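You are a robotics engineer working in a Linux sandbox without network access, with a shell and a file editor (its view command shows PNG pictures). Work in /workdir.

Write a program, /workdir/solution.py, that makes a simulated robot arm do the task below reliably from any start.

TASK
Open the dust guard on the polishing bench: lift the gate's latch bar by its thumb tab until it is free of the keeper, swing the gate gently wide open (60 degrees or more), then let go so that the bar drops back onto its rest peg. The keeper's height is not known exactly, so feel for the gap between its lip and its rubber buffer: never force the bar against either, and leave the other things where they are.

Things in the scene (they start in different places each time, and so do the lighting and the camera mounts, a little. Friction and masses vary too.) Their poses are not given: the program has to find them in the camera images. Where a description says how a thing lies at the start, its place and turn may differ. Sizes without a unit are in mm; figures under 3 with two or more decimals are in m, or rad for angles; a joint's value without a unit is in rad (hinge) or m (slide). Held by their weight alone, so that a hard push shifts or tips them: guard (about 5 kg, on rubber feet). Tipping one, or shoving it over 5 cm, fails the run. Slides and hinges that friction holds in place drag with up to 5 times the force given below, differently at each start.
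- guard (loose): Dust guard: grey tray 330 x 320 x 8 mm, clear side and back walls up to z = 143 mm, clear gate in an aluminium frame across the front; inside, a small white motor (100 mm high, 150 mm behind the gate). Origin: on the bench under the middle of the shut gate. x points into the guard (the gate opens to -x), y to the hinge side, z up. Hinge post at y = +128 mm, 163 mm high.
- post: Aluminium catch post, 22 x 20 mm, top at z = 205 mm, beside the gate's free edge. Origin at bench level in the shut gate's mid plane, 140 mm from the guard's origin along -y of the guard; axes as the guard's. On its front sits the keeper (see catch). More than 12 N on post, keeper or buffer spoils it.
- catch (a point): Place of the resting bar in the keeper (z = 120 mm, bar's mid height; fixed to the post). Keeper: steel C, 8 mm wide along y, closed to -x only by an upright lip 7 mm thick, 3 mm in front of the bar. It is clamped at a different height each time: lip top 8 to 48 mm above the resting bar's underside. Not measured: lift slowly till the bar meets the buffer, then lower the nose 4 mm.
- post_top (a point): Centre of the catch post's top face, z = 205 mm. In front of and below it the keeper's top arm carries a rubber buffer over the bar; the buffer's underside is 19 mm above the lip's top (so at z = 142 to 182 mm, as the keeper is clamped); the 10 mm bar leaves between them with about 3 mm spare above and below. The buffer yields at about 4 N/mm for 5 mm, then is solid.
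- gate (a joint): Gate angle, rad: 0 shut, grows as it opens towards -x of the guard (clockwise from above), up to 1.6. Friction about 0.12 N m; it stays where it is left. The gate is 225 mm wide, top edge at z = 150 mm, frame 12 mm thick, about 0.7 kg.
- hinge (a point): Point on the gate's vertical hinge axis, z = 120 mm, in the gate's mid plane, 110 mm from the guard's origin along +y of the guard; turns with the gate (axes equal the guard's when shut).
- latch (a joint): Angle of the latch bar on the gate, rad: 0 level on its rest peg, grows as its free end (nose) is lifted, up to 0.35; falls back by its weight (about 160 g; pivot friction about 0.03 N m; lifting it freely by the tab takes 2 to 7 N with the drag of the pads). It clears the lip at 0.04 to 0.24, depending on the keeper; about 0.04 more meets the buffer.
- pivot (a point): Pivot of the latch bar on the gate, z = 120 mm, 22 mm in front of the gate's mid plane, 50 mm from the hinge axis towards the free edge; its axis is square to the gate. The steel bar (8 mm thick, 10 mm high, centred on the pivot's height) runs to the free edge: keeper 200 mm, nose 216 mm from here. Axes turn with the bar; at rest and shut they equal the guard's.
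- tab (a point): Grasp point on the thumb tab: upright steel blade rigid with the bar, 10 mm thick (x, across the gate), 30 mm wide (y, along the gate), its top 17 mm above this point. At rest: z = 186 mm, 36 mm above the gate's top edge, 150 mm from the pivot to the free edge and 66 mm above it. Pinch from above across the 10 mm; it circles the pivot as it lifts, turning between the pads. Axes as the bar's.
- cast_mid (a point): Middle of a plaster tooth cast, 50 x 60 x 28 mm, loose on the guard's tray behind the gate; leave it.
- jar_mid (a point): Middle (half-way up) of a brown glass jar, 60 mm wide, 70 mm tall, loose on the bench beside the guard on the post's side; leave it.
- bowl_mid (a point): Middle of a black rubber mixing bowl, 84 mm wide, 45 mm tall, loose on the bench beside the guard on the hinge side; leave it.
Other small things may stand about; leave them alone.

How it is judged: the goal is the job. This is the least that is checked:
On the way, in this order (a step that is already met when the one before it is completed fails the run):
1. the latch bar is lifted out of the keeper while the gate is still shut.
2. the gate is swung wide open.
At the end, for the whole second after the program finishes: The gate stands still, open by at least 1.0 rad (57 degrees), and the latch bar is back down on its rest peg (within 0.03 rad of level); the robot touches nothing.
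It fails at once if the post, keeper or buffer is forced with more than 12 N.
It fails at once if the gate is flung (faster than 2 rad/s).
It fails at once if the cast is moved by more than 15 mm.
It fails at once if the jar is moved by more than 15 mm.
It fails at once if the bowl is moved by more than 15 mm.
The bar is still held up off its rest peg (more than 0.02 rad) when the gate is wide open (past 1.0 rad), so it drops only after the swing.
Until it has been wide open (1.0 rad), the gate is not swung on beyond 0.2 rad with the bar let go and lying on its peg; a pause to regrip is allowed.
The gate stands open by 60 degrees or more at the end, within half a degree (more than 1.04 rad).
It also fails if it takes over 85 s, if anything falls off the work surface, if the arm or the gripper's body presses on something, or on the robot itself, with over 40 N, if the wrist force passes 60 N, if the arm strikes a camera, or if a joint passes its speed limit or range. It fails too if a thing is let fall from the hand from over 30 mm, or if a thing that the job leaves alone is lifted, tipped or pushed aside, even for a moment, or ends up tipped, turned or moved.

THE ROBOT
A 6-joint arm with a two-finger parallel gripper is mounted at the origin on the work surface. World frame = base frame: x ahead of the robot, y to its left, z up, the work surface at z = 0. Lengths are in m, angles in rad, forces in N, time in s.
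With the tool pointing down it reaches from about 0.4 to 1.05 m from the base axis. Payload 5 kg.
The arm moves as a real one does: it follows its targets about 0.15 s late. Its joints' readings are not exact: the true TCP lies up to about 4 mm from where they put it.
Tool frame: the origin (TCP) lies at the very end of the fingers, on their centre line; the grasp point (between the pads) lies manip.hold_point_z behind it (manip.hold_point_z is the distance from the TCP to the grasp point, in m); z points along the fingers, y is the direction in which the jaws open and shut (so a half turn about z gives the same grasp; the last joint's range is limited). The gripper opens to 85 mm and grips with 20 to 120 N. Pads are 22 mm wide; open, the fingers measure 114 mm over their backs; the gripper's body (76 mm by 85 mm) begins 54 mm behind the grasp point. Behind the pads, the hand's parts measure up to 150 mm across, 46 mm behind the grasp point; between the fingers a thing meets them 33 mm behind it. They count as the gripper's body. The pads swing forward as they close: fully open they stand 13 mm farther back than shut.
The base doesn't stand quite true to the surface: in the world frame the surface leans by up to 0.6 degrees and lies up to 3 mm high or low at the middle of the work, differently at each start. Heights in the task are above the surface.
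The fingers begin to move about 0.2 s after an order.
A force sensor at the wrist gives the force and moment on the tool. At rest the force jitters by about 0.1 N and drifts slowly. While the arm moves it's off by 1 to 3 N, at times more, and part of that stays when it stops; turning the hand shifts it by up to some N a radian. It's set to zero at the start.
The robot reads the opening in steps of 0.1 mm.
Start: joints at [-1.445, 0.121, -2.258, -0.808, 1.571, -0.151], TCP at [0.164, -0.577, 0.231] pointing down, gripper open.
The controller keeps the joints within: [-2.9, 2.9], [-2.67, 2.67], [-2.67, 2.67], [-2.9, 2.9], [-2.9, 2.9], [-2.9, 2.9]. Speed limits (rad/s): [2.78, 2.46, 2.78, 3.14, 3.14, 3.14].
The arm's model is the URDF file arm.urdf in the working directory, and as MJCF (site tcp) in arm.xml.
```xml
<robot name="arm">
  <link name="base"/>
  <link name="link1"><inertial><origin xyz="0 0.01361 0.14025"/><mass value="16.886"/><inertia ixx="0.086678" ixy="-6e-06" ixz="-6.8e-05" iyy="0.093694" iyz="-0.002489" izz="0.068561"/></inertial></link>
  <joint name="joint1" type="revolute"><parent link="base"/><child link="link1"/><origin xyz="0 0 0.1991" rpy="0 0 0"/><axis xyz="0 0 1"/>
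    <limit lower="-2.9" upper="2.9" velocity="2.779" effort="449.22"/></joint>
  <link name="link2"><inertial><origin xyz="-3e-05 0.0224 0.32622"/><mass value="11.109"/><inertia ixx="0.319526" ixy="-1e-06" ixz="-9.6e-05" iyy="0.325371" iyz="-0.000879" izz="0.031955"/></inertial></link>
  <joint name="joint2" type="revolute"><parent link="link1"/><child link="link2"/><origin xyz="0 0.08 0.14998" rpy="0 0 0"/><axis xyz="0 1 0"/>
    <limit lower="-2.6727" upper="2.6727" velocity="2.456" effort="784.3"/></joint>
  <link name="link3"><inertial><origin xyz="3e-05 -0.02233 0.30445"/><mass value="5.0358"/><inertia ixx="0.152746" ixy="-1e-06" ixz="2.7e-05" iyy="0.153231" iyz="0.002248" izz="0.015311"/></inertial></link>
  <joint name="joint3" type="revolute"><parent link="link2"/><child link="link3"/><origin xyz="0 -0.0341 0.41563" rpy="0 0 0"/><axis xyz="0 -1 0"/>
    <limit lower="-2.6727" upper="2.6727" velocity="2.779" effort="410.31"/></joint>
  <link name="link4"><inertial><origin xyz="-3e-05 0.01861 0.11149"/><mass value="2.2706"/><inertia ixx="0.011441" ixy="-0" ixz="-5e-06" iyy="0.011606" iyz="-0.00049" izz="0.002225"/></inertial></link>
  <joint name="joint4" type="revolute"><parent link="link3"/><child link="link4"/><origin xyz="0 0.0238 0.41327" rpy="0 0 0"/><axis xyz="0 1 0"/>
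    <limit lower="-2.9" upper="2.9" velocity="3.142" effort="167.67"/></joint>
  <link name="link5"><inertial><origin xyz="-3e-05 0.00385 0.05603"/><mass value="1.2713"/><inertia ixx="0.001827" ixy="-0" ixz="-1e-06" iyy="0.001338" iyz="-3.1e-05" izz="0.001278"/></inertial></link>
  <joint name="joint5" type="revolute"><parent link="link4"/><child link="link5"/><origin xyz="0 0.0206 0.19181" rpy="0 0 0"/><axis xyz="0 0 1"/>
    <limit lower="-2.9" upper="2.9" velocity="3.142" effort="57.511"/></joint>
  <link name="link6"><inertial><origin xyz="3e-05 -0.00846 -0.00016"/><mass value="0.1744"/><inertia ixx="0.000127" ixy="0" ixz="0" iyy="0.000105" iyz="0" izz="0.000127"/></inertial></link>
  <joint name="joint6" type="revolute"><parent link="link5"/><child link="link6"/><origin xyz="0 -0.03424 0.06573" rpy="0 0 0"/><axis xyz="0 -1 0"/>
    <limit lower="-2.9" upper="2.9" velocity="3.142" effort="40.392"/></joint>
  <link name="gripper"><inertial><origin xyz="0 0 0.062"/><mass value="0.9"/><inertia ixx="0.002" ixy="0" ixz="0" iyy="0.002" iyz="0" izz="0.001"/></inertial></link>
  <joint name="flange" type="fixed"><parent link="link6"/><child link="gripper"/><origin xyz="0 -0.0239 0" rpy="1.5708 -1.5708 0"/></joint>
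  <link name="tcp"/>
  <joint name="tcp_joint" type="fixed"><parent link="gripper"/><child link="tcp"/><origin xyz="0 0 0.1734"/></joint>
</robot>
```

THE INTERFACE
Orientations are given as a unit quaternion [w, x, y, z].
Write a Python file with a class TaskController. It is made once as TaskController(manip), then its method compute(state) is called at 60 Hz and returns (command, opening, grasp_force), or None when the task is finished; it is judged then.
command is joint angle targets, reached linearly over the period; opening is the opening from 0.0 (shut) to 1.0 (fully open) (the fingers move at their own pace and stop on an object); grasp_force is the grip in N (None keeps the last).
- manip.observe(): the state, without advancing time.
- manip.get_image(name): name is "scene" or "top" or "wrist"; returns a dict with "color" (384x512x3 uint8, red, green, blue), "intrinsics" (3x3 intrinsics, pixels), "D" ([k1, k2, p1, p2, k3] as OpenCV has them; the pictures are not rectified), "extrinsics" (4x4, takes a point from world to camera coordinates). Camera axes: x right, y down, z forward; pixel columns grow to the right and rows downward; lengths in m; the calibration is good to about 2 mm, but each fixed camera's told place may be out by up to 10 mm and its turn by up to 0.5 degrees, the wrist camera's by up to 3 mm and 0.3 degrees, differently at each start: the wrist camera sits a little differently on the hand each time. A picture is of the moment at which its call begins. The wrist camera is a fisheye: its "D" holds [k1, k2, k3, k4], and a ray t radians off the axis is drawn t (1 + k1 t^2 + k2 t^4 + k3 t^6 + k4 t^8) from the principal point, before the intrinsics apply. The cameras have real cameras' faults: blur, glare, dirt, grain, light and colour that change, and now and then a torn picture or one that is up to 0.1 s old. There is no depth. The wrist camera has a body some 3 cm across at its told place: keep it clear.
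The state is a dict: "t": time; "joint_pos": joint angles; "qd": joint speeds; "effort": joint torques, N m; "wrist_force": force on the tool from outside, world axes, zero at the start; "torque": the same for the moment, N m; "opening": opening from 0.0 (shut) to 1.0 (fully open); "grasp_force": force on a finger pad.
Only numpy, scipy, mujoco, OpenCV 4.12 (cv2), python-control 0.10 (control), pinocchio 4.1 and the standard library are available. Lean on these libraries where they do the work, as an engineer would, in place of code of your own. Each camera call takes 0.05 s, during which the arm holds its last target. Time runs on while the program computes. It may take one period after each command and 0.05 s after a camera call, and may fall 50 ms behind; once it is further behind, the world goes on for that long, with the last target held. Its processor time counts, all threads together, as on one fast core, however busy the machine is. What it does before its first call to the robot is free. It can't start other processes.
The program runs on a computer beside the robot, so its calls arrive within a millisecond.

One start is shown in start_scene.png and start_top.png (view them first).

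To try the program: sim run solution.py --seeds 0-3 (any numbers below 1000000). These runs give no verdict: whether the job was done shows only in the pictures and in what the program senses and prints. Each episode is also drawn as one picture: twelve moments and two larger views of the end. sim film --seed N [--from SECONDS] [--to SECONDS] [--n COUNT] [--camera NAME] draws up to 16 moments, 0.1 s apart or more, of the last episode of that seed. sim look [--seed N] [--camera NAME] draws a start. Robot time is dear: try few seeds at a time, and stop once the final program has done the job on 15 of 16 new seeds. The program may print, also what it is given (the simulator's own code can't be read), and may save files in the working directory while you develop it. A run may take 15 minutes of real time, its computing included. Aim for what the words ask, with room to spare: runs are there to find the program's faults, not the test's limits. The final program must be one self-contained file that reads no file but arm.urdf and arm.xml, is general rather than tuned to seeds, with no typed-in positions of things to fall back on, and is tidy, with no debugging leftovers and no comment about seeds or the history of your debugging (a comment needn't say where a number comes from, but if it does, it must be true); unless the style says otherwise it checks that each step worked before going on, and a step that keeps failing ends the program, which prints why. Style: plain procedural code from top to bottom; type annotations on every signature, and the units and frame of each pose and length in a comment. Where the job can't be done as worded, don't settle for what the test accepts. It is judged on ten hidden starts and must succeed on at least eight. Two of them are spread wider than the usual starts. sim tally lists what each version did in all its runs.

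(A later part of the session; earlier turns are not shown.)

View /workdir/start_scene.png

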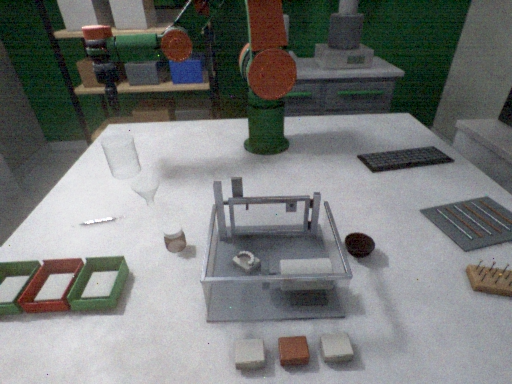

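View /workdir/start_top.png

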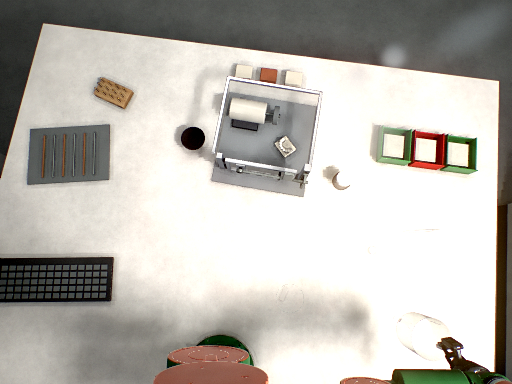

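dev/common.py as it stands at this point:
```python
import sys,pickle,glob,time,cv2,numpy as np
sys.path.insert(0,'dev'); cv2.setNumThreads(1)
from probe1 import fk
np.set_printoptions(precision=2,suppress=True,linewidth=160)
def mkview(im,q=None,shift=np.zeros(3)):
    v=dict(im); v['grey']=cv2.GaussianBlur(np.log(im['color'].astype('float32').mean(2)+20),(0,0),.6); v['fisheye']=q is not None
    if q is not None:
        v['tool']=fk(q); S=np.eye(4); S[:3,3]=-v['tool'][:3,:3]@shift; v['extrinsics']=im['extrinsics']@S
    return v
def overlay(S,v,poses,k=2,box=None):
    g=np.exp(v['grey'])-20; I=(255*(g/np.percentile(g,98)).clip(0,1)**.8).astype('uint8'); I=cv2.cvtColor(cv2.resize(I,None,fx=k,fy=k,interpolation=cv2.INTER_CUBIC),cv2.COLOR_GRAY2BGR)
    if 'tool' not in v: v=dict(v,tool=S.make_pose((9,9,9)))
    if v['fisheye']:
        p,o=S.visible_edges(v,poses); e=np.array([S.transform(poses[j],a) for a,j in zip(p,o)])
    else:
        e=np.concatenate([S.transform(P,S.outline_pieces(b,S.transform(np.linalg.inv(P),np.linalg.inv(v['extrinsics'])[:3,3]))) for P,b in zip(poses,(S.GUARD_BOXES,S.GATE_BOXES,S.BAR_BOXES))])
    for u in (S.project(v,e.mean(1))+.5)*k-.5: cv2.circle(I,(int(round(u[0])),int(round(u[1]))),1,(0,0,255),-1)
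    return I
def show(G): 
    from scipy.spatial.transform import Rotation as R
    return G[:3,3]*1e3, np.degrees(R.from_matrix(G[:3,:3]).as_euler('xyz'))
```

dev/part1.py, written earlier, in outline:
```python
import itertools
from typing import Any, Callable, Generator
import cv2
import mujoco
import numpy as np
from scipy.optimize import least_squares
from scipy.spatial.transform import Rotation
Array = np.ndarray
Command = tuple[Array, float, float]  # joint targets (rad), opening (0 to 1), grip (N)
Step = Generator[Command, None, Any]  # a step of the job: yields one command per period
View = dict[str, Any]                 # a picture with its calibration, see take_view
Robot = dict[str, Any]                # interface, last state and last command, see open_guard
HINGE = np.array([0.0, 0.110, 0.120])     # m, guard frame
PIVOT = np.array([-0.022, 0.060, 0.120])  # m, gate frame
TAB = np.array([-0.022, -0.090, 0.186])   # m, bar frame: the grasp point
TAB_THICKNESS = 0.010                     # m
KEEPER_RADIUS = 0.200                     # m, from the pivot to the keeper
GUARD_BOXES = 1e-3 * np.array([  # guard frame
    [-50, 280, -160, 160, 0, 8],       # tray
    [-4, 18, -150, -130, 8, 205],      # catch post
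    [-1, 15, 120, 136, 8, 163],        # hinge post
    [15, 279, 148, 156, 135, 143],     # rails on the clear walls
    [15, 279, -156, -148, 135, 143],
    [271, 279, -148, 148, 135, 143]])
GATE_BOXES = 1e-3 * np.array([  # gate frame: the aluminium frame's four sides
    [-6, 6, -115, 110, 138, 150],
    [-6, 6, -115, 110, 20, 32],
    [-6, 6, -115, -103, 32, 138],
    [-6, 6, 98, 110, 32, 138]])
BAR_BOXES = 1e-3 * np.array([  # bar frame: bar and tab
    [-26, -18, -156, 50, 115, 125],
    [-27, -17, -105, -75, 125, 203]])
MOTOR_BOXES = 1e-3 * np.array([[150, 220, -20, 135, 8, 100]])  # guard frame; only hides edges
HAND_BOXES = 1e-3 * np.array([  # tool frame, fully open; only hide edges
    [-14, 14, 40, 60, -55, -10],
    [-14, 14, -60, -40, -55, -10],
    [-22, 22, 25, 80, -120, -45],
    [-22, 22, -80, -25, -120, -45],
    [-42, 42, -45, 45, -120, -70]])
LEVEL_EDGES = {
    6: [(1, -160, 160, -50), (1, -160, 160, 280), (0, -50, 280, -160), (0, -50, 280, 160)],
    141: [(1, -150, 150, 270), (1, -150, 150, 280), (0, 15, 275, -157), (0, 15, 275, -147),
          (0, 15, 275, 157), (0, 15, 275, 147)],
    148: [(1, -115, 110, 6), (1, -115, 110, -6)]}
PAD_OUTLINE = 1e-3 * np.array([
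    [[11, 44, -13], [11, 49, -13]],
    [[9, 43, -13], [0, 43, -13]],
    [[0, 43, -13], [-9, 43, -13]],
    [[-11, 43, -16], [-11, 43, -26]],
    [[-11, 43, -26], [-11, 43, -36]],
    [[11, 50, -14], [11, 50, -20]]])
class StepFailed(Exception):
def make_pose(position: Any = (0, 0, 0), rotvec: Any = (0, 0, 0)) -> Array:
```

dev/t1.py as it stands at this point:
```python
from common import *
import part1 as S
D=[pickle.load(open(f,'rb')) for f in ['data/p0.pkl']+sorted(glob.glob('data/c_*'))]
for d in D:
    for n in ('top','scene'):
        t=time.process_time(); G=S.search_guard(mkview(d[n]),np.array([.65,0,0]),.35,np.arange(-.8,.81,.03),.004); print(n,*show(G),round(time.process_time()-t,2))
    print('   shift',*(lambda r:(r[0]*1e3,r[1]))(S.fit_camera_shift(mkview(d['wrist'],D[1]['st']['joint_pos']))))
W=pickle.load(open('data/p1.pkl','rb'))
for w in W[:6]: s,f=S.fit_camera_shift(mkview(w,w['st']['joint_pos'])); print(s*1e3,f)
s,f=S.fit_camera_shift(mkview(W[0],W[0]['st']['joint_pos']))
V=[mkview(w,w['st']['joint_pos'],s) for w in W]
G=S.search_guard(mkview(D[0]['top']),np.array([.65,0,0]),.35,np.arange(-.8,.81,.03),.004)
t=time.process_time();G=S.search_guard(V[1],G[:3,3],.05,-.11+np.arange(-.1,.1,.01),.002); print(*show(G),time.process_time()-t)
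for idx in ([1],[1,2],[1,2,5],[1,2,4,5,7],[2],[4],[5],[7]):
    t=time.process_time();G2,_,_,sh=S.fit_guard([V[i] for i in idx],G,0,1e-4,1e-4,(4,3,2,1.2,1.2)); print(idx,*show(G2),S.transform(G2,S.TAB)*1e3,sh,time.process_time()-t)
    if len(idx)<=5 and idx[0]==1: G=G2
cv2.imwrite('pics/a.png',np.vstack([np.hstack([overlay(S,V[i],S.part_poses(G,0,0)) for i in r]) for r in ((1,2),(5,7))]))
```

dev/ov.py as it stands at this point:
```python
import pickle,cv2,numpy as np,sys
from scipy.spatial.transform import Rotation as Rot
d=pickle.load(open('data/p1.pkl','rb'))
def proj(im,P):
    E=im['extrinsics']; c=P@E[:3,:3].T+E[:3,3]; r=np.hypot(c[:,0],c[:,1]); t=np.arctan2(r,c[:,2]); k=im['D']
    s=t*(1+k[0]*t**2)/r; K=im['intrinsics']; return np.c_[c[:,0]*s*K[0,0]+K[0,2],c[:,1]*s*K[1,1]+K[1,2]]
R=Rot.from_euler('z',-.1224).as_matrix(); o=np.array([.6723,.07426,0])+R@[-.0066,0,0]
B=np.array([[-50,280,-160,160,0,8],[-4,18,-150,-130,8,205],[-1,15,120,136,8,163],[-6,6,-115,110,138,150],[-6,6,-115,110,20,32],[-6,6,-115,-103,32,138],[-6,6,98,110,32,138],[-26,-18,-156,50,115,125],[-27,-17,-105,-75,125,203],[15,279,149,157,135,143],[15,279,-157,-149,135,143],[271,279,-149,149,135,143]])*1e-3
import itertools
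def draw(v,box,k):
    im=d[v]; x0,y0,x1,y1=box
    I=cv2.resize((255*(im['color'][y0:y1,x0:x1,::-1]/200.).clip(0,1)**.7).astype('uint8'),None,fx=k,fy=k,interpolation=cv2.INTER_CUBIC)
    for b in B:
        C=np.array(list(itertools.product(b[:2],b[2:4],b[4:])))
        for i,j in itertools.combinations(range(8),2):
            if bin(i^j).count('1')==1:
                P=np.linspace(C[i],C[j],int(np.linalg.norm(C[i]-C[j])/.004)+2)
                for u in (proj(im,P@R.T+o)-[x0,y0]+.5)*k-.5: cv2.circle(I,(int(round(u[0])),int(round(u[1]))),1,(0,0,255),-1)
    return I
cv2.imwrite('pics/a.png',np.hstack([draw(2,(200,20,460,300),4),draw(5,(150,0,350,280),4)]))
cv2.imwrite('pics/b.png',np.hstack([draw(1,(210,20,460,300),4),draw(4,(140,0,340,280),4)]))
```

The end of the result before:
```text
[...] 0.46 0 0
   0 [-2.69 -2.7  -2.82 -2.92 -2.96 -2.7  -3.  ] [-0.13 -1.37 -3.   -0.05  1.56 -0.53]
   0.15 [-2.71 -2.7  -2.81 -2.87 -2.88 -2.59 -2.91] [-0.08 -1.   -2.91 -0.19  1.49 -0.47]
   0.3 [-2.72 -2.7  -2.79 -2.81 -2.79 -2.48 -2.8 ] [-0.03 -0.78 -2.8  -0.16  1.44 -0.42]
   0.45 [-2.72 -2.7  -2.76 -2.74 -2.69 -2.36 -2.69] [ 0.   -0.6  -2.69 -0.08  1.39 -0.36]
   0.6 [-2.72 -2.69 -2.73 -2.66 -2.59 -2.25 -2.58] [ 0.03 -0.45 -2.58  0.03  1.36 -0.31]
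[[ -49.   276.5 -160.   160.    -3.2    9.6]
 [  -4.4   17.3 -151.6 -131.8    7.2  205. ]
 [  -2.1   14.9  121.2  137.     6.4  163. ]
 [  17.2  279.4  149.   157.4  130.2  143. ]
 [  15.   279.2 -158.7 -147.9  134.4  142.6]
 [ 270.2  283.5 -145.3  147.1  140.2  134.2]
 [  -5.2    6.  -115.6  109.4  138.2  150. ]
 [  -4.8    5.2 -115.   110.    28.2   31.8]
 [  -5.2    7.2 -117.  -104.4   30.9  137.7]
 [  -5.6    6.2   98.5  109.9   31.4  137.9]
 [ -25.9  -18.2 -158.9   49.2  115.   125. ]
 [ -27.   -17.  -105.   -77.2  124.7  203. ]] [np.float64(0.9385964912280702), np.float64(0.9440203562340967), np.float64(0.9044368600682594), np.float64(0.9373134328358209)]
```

```bash
cd /workdir; cat > dev/part2.py <<'E'

# ---------------------------------------------------------------- the arm

PERIOD = 1 / 60                                                # s
JOINT_RANGE = np.array([2.9, 2.67, 2.67, 2.9, 2.9, 2.9])       # rad, either way
JOINT_SPEED = np.array([2.78, 2.46, 2.78, 3.14, 3.14, 3.14])   # rad/s
STROKE = 0.085                                                 # m between the open pads
GRIP = 25.0                                                    # N
# Tool frame in the bar frame: fingers down, jaws across the gate, camera on the hinge side.
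DOWN = np.array([[0.0, 1, 0, 0], [1, 0, 0, 0], [0, 0, -1, 0], [0, 0, 0, 1]])

MODEL = mujoco.MjModel.from_xml_path("arm.xml")
DATA = mujoco.MjData(MODEL)


def tool_pose(joints: Array) -> Array:
    """Tool frame in the world frame at some joint angles (rad)."""
    DATA.qpos[:] = joints
    mujoco.mj_kinematics(MODEL, DATA)
    pose = make_pose(DATA.site("tcp").xpos)
    pose[:3, :3] = DATA.site("tcp").xmat.reshape(3, 3)
    return pose


def solve_joints(goal: Array, joints: Array) -> tuple[Array, float]:
    """Joint angles (rad) near joints that put the tool at goal (world frame).

    Also returns the least room (rad) left to a joint limit; it is negative if out of reach.
    """
    jacobian = np.zeros((6, 6))
    for _ in range(50):
        pose = tool_pose(joints)
        error = np.concatenate([goal[:3, 3] - pose[:3, 3],
                                Rotation.from_matrix(goal[:3, :3] @ pose[:3, :3].T).as_rotvec()])
        if np.abs(error).max() < 1e-6:
            return joints, (JOINT_RANGE - np.abs(joints)).min()
        mujoco.mj_comPos(MODEL, DATA)
        mujoco.mj_jacSite(MODEL, DATA, jacobian[:3], jacobian[3:], MODEL.site("tcp").id)
        step = np.linalg.lstsq(jacobian, error, rcond=1e-6)[0]
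        joints = joints + step * min(1.0, 0.3 / np.abs(step).max())
    return joints, -np.inf


def joints_for(robot: Robot, goal: Array) -> Array:
    """Joint angles (rad) for a tool pose (world frame) that has to be in reach."""
    joints, room = solve_joints(goal, robot["joints"])
    if room < 0:
        raise StepFailed(f"the hand cannot reach {goal[:3, 3].round(3)} m")
    return joints


def ramp(seconds: float) -> Array:
    """Shares of the way (0 to 1), one per period, starting and ending smoothly."""
    u = np.linspace(0, 1, max(round(seconds / PERIOD), 1) + 1)[1:]
    return u * u * (3 - 2 * u)


def tick(robot: Robot) -> Step:
    """Send the present targets for one period and note the wrist force."""
    robot["state"] = yield robot["joints"], robot["opening"], GRIP
    robot["forces"].append(robot["state"]["wrist_force"])


def wait(robot: Robot, seconds: float) -> Step:
    """Hold the present targets."""
    for _ in range(round(seconds / PERIOD)):
        yield from tick(robot)


def settle(robot: Robot) -> Step:
    """Wait until the arm has caught up with its targets and stands still."""
    yield from wait(robot, 0.4)
    for _ in range(round(1.5 / PERIOD)):
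        if np.abs(robot["state"]["qd"]).max() < 0.004:
            return
        yield from tick(robot)


def mean_force(robot: Robot, periods: int) -> Array:
    """Wrist force (N, world frame) averaged over the last periods."""
    return np.mean(robot["forces"][-periods:], 0)


def move_free(robot: Robot, goal: Array) -> Step:
    """Move the tool to goal (world frame) through free space, straight in joint space."""
    start, end = robot["joints"], joints_for(robot, goal)
    for share in ramp(0.7 + 3 * (np.abs(end - start) / JOINT_SPEED).max()):
        robot["joints"] = start + share * (end - start)
        yield from tick(robot)


def move_line(robot: Robot, goal: Array, seconds: float) -> Step:
    """Move the tool straight to goal (world frame). Returns False if a touch stopped it."""
    start, bias = tool_pose(robot["joints"]), mean_force(robot, 10)
    turn = Rotation.from_matrix(start[:3, :3].T @ goal[:3, :3]).as_rotvec()
    for share in ramp(seconds):
        pose = start @ make_pose(rotvec=share * turn)
        pose[:3, 3] += share * (goal[:3, 3] - start[:3, 3])
        robot["joints"] = joints_for(robot, pose)
        yield from tick(robot)
        if np.linalg.norm(mean_force(robot, 3) - bias) > 8.0:
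            robot["joints"] = robot["state"]["joint_pos"]
            return False
    return True


def take_view(robot: Robot, camera: str) -> View:
    """A log-grey picture with its calibration; the median of three drops torn and stale ones."""
    shots = [robot["manip"].get_image(camera) for _ in range(3)]
    a, b, c = (cv2.cvtColor(shot["color"], cv2.COLOR_RGB2GRAY) for shot in shots)
    median = np.maximum(np.minimum(a, b), np.minimum(np.maximum(a, b), c))
    view = dict(shots[-1], fisheye=camera == "wrist",
                grey=cv2.GaussianBlur(np.log(median.astype(np.float32) + 20), (0, 0), 0.6))
    if camera == "wrist":
        view["tool"] = tool_pose(robot["manip"].observe()["joint_pos"])
        view["extrinsics"] = view["extrinsics"] @ make_pose(-view["tool"][:3, :3] @ robot["camera_shift"])
    return view


def look_from(robot: Robot, goal: Array) -> Step:
    """Move the tool to goal (world frame) and return a wrist view from there."""
    yield from move_free(robot, goal)
    yield from settle(robot)
    return take_view(robot, "wrist")


# ---------------------------------------------------------------- finding the guard

TRAVEL_HEIGHT = 0.40  # m, world frame: TCP height that clears everything on the bench
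HOVER = 0.075         # m above the grasp
# Tool poses for looking, guard frame: over the gate, and tilted, from behind it.
LOOK_DOWN = make_pose((0.0, 0.0, TRAVEL_HEIGHT)) @ DOWN
LOOK_BACK = make_pose((0.07, -0.03, 0.33), (0, 0.3, 0)) @ DOWN


def calibrate_camera(robot: Robot) -> Step:
    """Rise to travel height and find the wrist camera's true place from the open pads."""
    goal = tool_pose(robot["joints"])
    goal[2, 3] = TRAVEL_HEIGHT
    for _ in range(3):
        shift, share = fit_camera_shift((yield from look_from(robot, goal)))
        if share > 0.6 and np.abs(shift).max() < 0.006:
            robot["camera_shift"] = shift
            return
        goal = make_pose(rotvec=(0, 0, 0.3)) @ goal
    raise StepFailed("the pads cannot be made out in the wrist picture")


def find_guard(robot: Robot) -> Step:
    """Find the guard in a fixed camera, then confirm and refine it with the wrist camera.

    Returns its pose (world frame) and the wrist views that show it.
    """
    workspace = np.array([0.65, 0.0, 0.0])  # m, world frame: middle of the bench ahead
    for view in [take_view(robot, camera) for camera in ("top", "scene")]:
        guard = search_guard(view, workspace, 0.35, np.arange(-0.8, 0.81, 0.03), 0.004)
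        if solve_joints(guard @ LOOK_DOWN, robot["joints"])[1] < 0:
            continue
        views = [(yield from look_from(robot, guard @ LOOK_DOWN))]
        yaws = np.arctan2(guard[1, 0], guard[0, 0]) + np.arange(-0.08, 0.081, 0.01)
        guard = search_guard(views[0], guard[:3, 3], 0.05, yaws, 0.002)
        guard, _, _, shares = fit_guard(views, guard, 0.0, 1e-4, 1e-4, (4, 3, 2, 1.2))
        if shares[0] < 0.5:
            continue
        views.append((yield from look_from(robot, guard @ LOOK_BACK)))
        guard, _, _, shares = fit_guard(views, guard, 0.0, 1e-4, 1e-4, (3, 2, 1.2))
        if shares[:2].min() > 0.45:
            return guard, views
    raise StepFailed("the guard with its shut gate cannot be found")


# ---------------------------------------------------------------- working the latch and the gate

AJAR = 0.003          # rad, gate: off its stop, with the bar still short of the lip
PAST_LIP = 0.035      # rad, gate: the bar is over the lip
PAST_KEEPER = 0.12    # rad, gate: the bar is clear of the keeper
WIDE_OPEN = 1.19      # rad, gate: 68 degrees
CARRY = 0.25          # rad, latch: held so during the swing, which also eases the arm's reach
LET_GO = 0.03         # rad, latch: just above the peg
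BUFFER_RANGE = (0.05, 0.32)  # rad, latch: the buffer is met in between
FEEL_SPEED = 0.017    # rad/s, latch
FEEL_RISE = 2.5       # N at the tab: the rise that tells of the buffer
NOSE_DROP = 0.004     # m at the keeper, from first touch of the buffer to the gap's middle
TAB_STIFFNESS = 5e3   # N/m at the tab, pressing on the buffer
YIELD = 2e-4          # m/s per N: how the hand gives way to a load that it should not bear

# Unit directions at the tab, bar frame: across the gate, away from the pivot, and lifting.
ACROSS = np.array([1.0, 0.0, 0.0])
TAB_RADIUS = np.linalg.norm(TAB - PIVOT)  # m
OUTWARD = (TAB - PIVOT) / TAB_RADIUS
UPWARD = np.cross(OUTWARD, ACROSS)


def grasp_pose(robot: Robot, grasp: dict[str, Any]) -> Array:
    """Tool pose (world frame) that holds the tab.

    grasp has "guard" (pose, world frame), "gate" and "latch" (rad), "lean" (rad: the hand's tilt
    on the tab, towards the hinge), "give" (m, bar frame: how far the hand has given way) and
    "bias" (N, world frame: the wrist force with an empty hand).
    """
    return (grasp["guard"] @ bar_pose(grasp["gate"], grasp["latch"])
            @ make_pose(TAB + grasp["give"], (-grasp["lean"], 0, 0))
            @ DOWN @ make_pose((0, 0, robot["manip"].hold_point_z)))


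def plan_grasp(robot: Robot, guard: Array) -> dict[str, Any]:
    """Grasp with the least lean that keeps the whole job well in reach; guard: world frame.

    The gate opens towards the robot, where an upright hand may run out of elbow travel.
    """
    path = [(0, 0), (0, BUFFER_RANGE[1]), (PAST_KEEPER, BUFFER_RANGE[0]), (0.3, CARRY), (0.6, CARRY),
            (0.9, CARRY), (WIDE_OPEN, CARRY), (WIDE_OPEN, LET_GO)]  # rad: gate, latch
    options = []
    for lean in np.arange(0.0, 0.81, 0.1):
        grasp = dict(guard=guard, gate=0.0, latch=0.0, lean=lean, give=np.zeros(3), bias=np.zeros(3))
        room = min(solve_joints(grasp_pose(robot, dict(grasp, gate=gate, latch=latch)), robot["joints"])[1]
                   for gate, latch in path)
        options.append((min(room, 0.12), grasp))
    room, grasp = max(options, key=lambda option: option[0])
    if room < 0.01:
        raise StepFailed("the gate's swing is out of the arm's reach")
    return grasp


def tab_force(robot: Robot, grasp: dict[str, Any]) -> Array:
    """Force of the tab on the hand (N, bar frame)."""
    bar = grasp["guard"] @ bar_pose(grasp["gate"], grasp["latch"])
    return (mean_force(robot, 4) - grasp["bias"]) @ bar[:3, :3]


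def held_latch(robot: Robot, grasp: dict[str, Any]) -> float:
    """Latch angle (rad) that the hand has reached; it lags behind grasp["latch"]."""
    lag = tool_pose(robot["state"]["joint_pos"])[:3, 3] - grasp_pose(robot, grasp)[:3, 3]  # m, world frame
    bar = grasp["guard"] @ bar_pose(grasp["gate"], grasp["latch"])
    return grasp["latch"] + lag @ bar[:3, :3] @ UPWARD / TAB_RADIUS


def comply(robot: Robot, grasp: dict[str, Any], slack: list[tuple[Array, float]]) -> Step:
    """Hold the grasp for one period, giving way along each direction (bar frame) in slack
    to any force beyond the one (N) listed with it. Returns the tab's force (N, bar frame)."""
    force = tab_force(robot, grasp)
    for direction, band in slack:
        load = force @ direction
        grasp["give"] = grasp["give"] + YIELD * PERIOD * (load - np.clip(load, -band, band)) * direction
    robot["joints"] = joints_for(robot, grasp_pose(robot, grasp))
    yield from tick(robot)
    return force


def holds_tab(robot: Robot) -> bool:
    """Whether the pads are pressed on something as thick as the tab."""
    state = robot["state"]
    return abs(state["opening"] * STROKE - TAB_THICKNESS) < 0.004 and state["grasp_force"] > 5.0


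def guide(robot: Robot, grasp: dict[str, Any], gate: float, latch: float, seconds: float, limit: float) -> Step:
    """Take the held tab to a gate and a latch angle (rad).

    Returns False if it stopped because the force across the gate changed by over limit (N).
    """
    start, end = np.array([grasp["gate"], grasp["latch"]]), np.array([gate, latch])
    before = tab_force(robot, grasp) @ ACROSS
    for share in ramp(seconds):
        grasp["gate"], grasp["latch"] = start + share * (end - start)
        force = yield from comply(robot, grasp, [(OUTWARD, 2.0)])
        if not holds_tab(robot):
            raise StepFailed("the tab slipped from the fingers")
        if abs(force @ ACROSS - before) > limit:
            return False
    return True


def pinch_tab(robot: Robot, grasp: dict[str, Any], views: list[View]) -> Step:
    """Take a last look from just above the tab, go down and close on it slowly."""
    for _ in range(3):
        robot["opening"], grasp["give"] = 1.0, np.zeros(3)
        views.append((yield from look_from(robot, make_pose((0, 0, HOVER)) @ grasp_pose(robot, grasp))))
        grasp["guard"] = fit_guard(views, grasp["guard"], 0.0, 1e-4, 1e-4, (2, 1.2))[0]
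        robot["opening"] = 0.4
        yield from wait(robot, 0.4)
        if (yield from move_line(robot, grasp_pose(robot, grasp), 2.0)):
            robot["opening"] = 0.22
            yield from wait(robot, 0.9)
            grasp["bias"] = mean_force(robot, 15)
            for opening in np.concatenate([np.linspace(0.22, 0.08, round(1.8 / PERIOD)),
                                           np.zeros(round(0.9 / PERIOD))]):
                robot["opening"] = opening
                yield from comply(robot, grasp, [(ACROSS, 0.4), (OUTWARD, 1.0)])
            if holds_tab(robot):
                return
        robot["opening"] = 0.4
        yield from wait(robot, 0.8)
        yield from move_line(robot, make_pose((0, 0, HOVER)) @ grasp_pose(robot, grasp), 1.2)
    raise StepFailed("the tab cannot be pinched")


def feel_buffer(robot: Robot, grasp: dict[str, Any]) -> Step:
    """Lift slowly until the bar meets the buffer. Returns the latch angle (rad) of first touch.

    The touch is told by a quick rise over the recent load, since the sensor's zero wanders.
    """
    loads = []  # N, against the lift, one per period
    while grasp["latch"] < BUFFER_RANGE[1]:
        grasp["latch"] += FEEL_SPEED * PERIOD
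        force = yield from comply(robot, grasp, [(OUTWARD, 2.0), (ACROSS, 2.5)])
        loads.append(-force @ UPWARD)
        if not holds_tab(robot):
            raise StepFailed("the tab slipped from the fingers")
        if len(loads) > 60 and grasp["latch"] > BUFFER_RANGE[0]:
            rise = loads[-1] - np.median(loads[-90:-30])
            if rise > FEEL_RISE:
                grasp["latch"] = held_latch(robot, grasp)
                return grasp["latch"] - rise / TAB_STIFFNESS / TAB_RADIUS
    raise StepFailed("the bar never met the buffer")


def leave_keeper(robot: Robot, grasp: dict[str, Any]) -> Step:
    """Find the gap between lip and buffer and ease the bar out through it."""
    yield from guide(robot, grasp, AJAR, 0.01, 0.7, np.inf)
    for _ in range(3):
        gap = (yield from feel_buffer(robot, grasp)) - NOSE_DROP / KEEPER_RADIUS  # rad, latch
        yield from guide(robot, grasp, AJAR, gap, 0.5, np.inf)
        yield from wait(robot, 0.3)
        if (yield from guide(robot, grasp, PAST_LIP, gap, 2.5, 6.0)):
            if (yield from guide(robot, grasp, PAST_KEEPER, gap, 1.5, 6.0)):
                return
        yield from guide(robot, grasp, AJAR, gap, 0.2 + 15 * grasp["gate"], np.inf)
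        yield from guide(robot, grasp, AJAR, gap - 0.01, 0.5, np.inf)
    raise StepFailed("the bar keeps catching on the keeper")


def swing_gate(robot: Robot, grasp: dict[str, Any]) -> Step:
    """Swing the gate wide open with the bar held up, then bring the bar down near its peg."""
    for gate, latch, seconds in ((0.3, CARRY, 2.0), (WIDE_OPEN, CARRY, 5.0), (WIDE_OPEN, LET_GO, 2.5)):
        if not (yield from guide(robot, grasp, gate, latch, seconds, 15.0)):
            raise StepFailed(f"the gate is blocked at {grasp['gate']:.2f} rad")
    yield from settle(robot)


def let_go(robot: Robot, grasp: dict[str, Any]) -> Step:
    """Open the fingers so that the bar drops on its peg, and lift the hand clear."""
    for share in ramp(1.0):
        robot["opening"] = 0.08 + 0.37 * share
        yield from tick(robot)
    yield from wait(robot, 0.5)
    if robot["state"]["opening"] < 0.35:
        raise StepFailed("the fingers did not open")
    if not (yield from move_line(robot, make_pose((0, 0, HOVER)) @ grasp_pose(robot, grasp), 1.5)):
        raise StepFailed("the hand caught on something as it rose")


def check_result(robot: Robot, guard: Array) -> Step:
    """Look at the open gate and make sure of its angle and the bar's; guard: world frame."""
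    robot["opening"] = 1.0
    for side in (0.10, 0.07):  # m, gate frame: behind the gate, so that the bar's height shows
        goal = guard @ gate_pose(WIDE_OPEN) @ make_pose((side, 0.0, 0.35), (0, 0.2, 0)) @ DOWN
        view = yield from look_from(robot, goal)
        _, gate, latch, shares = fit_guard([view], guard, WIDE_OPEN, 0.05, 0.05, (5, 3, 2, 1.2))
        if shares[1:].min() > 0.4 and gate > np.radians(60) and abs(latch) < 0.03:
            print(f"Done: gate open by {np.degrees(gate):.1f} degrees, latch bar at {latch:.3f} rad.")
            return
    raise StepFailed(f"the result cannot be confirmed: gate seen at {gate:.2f} rad, bar at {latch:.3f} rad")


def open_guard(manip: Any) -> Step:
    """The whole job."""
    state = manip.observe()
    robot = dict(manip=manip, state=state, joints=state["joint_pos"], opening=1.0,
                 forces=[state["wrist_force"]], camera_shift=np.zeros(3))
    yield from calibrate_camera(robot)
    guard, views = yield from find_guard(robot)
    grasp = plan_grasp(robot, guard)
    yield from pinch_tab(robot, grasp, views)
    yield from leave_keeper(robot, grasp)
    yield from swing_gate(robot, grasp)
    yield from let_go(robot, grasp)
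    yield from check_result(robot, grasp["guard"])


class TaskController:
    """Runs open_guard, one period per call."""

    def __init__(self, manip: Any) -> None:
        cv2.setNumThreads(1)
        self.job = open_guard(manip)
        self.started = False

    def compute(self, state: dict[str, Any]) -> Command | None:
        try:
            command = self.job.send(state if self.started else None)
        except StopIteration:
            return None
        except StepFailed as failure:
            print(f"Stopped: {failure}.")
            return None
        self.started = True
        return command
E
cat > dev/tail.py <<'E'

import pickle as _p, time as _t
_L=dict(log=[],views=[],ev=[],g=[]); _R={}
def _wrap(name,fmt):
    f=globals()[name]
    def w(*a,**k):
        r=f(*a,**k); print('%.1f'%_R.get('t',0),name,fmt(r)); _L['ev'].append((name,_R.get('t',0),r)); return r
    globals()[name]=w
np.set_printoptions(precision=2,suppress=True,linewidth=200)
_s=lambda G:(G[:3,3]*1e3,np.degrees(Rotation.from_matrix(G[:3,:3]).as_euler('xyz')),transform(G,TAB)*1e3)
_wrap('fit_guard',lambda r:'%s %s %s'%_s(r[0])+' %.3f %.3f %s'%r[1:]); _wrap('fit_camera_shift',lambda r:'%s %.2f'%(r[0]*1e3,r[1])); _wrap('plan_grasp',lambda r:r['lean'])
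_tv=take_view
def take_view(robot,c):
    v=_tv(robot,c); _L['views'].append(v); return v
_c=comply
def comply(robot,grasp,slack):
    f=yield from _c(robot,grasp,slack)
    _L['g'].append([robot['state']['t'],grasp['gate'],grasp['latch'],held_latch(robot,grasp),f@ACROSS,f@OUTWARD,f@UPWARD,grasp['give']@ACROSS,grasp['give']@OUTWARD,robot['state']['opening'],robot['state']['grasp_force'],*robot['state']['torque']]); return f
_fb=feel_buffer
def feel_buffer(robot,grasp):
    r=yield from _fb(robot,grasp); print('%.1f'%_R['t'],'buffer %.3f'%r, 'give',grasp['give']*1e3); return r
_T=TaskController
class TaskController(_T):
    def compute(s,st):
        _R['t']=st['t']; c=_T.compute(s,st)
        if c is None: _p.dump(_L,open('data/r_%d.pkl'%(_t.time()*1000),'wb'))
        else: _L['log'].append((st,c))
        return c
E
cat > dev/plot.py <<'E'
import pickle,glob,sys,numpy as np,matplotlib; matplotlib.use('Agg'); import matplotlib.pyplot as P
F=sorted(glob.glob('data/r_*'))[-int(sys.argv[1]):]
f,A=P.subplots(len(F),2,figsize=(20,4*len(F)),squeeze=False,gridspec_kw=dict(width_ratios=[2.5,1]))
for n,a in zip(F,A):
    g=np.array(pickle.load(open(n,'rb'))['g'])
    for i,l in zip((4,5,6),('across','out','up')): a[0].plot(g[:,0],g[:,i],label=l,lw=.8)
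    a[0].plot(g[:,0],g[:,2]*20,'k',label='latch*20');a[0].plot(g[:,0],g[:,1]*5,'k--',label='gate*5'); a[0].grid(); a[0].legend()
    a[1].plot(g[:,0],g[:,7:9]*1e3); a[1].plot(g[:,0],g[:,9]*85-10,label='open-10');a[1].plot(g[:,0],g[:,10]/10,label='grip/10'); a[1].legend(); a[1].grid()
P.tight_layout(); P.savefig('pics/a.png',dpi=90)
E
cat dev/part1.py dev/part2.py > solution.py; cat solution.py dev/tail.py > dev/dbg.py; sim run dev/dbg.py --seeds 1; python dev/plot.py 1
```

View /workdir/pics/a.png

```text
seed 1: ran (44.71 s, 0.68 s of it while the program computed)
  peaks (forces smoothed over 0.04 s; joint_speed as a share of its limit): {'wrist_N': 21.33, 'joint_speed': 0.34}
  printed:
    1.6 fit_camera_shift [1.1  2.69 0.58] 0.83
    4.9 fit_guard [667.53  75.    -1.13] [-0.28  0.38 -7.08] [635.96 -10.86 185.44] -0.000 0.000 [0.93 1.   0.86]
    7.1 fit_guard [667.39  75.02  -2.26] [-0.28  0.19 -7.17] [635.04 -10.72 184.24] -0.006 0.000 [0.92 0.85 0.75]
    7.1 plan_grasp 0.0
    9.6 fit_guard [667.41  75.06  -2.39] [-0.23  0.2  -7.2 ] [635.03 -10.8  184.05] -0.005 0.000 [0.8  0.76 0.76]
    22.6 buffer 0.107 give [ 0.63  0.03 -0.01]
    41.8 fit_guard [668.35  73.9   -0.47] [-0.01  0.24 -7.31] [635.86 -12.63 185.64] 1.199 -0.091 [0.79 0.92 0.52]
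    43.1 fit_guard [667.73  74.08  -1.68] [-0.3   0.32 -7.22] [635.76 -11.6  184.91] 1.197 -0.027 [0.86 0.85 0.89]
    Done: gate open by 68.6 degrees, latch bar at -0.027 rad.
seed 1 drawn, picture: /workdir/pics/film_9_1.png
1 run
```

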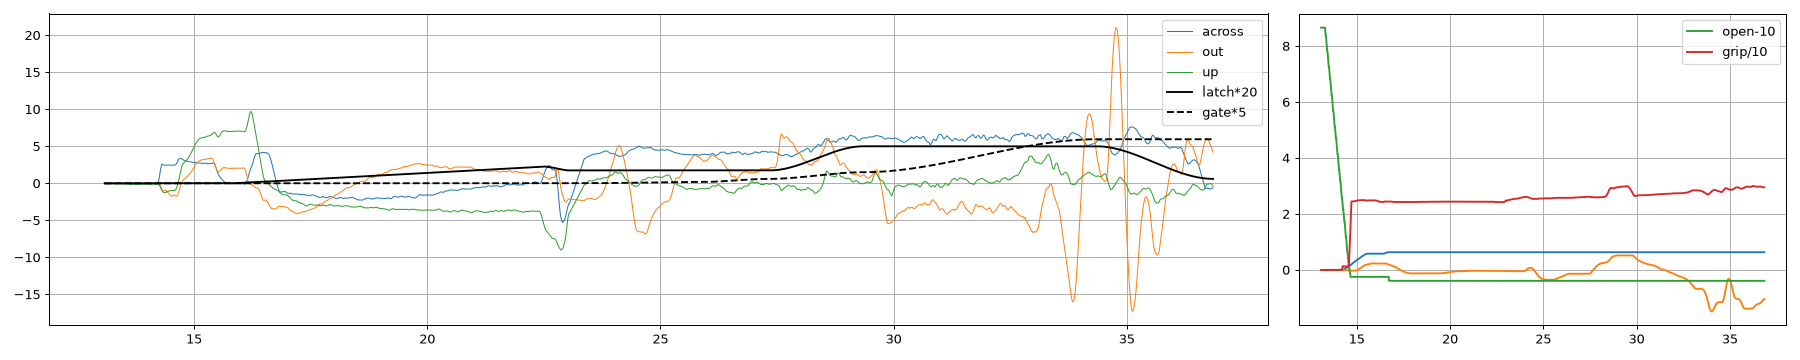

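View /workdir/pics/film_9_1.png

```bash
cd /workdir; cat > dev/p2.py <<'E'
from common import *
import matplotlib; matplotlib.use('Agg'); import matplotlib.pyplot as P
import part1 as S
L=pickle.load(open(sorted(glob.glob('data/r_*'))[-1],'rb')); g=np.array(L['g'])
G=[e for e in L['ev'] if e[0]=='fit_guard'][2][2][0]
t=np.array([s['t'] for s,c in L['log']]); A=np.array([(fk(s['joint_pos'])[:3,3]-G[:3,3])@G[:3,:3] for s,c in L['log']])*1e3; C=np.array([(fk(c[0])[:3,3]-G[:3,3])@G[:3,:3] for s,c in L['log']])*1e3
F=np.array([s['wrist_force']@G[:3,:3] for s,c in L['log']])
f,a=P.subplots(4,3,figsize=(20,13))
for j,(t0,t1) in enumerate([(13,18),(21.5,26),(32,37)]):
    m=(t>t0)&(t<t1)
    for i in range(3): a[i,j].plot(t[m],C[m,i]);a[i,j].plot(t[m],A[m,i]);a[i,j].grid()
    a[3,j].plot(t[m],F[m]); a[3,j].grid()
P.tight_layout();P.savefig('pics/b.png',dpi=90)
V=L['views'][-2:]; E=[e[2] for e in L['ev'] if e[0]=='fit_guard'][-2:]
cv2.imwrite('pics/c.png',np.hstack([overlay(S,v,S.part_poses(*e[:3])) for v,e in zip(V,E)]))
E
python dev/p2.py
```

View /workdir/pics/b.png

View /workdir/pics/c.png

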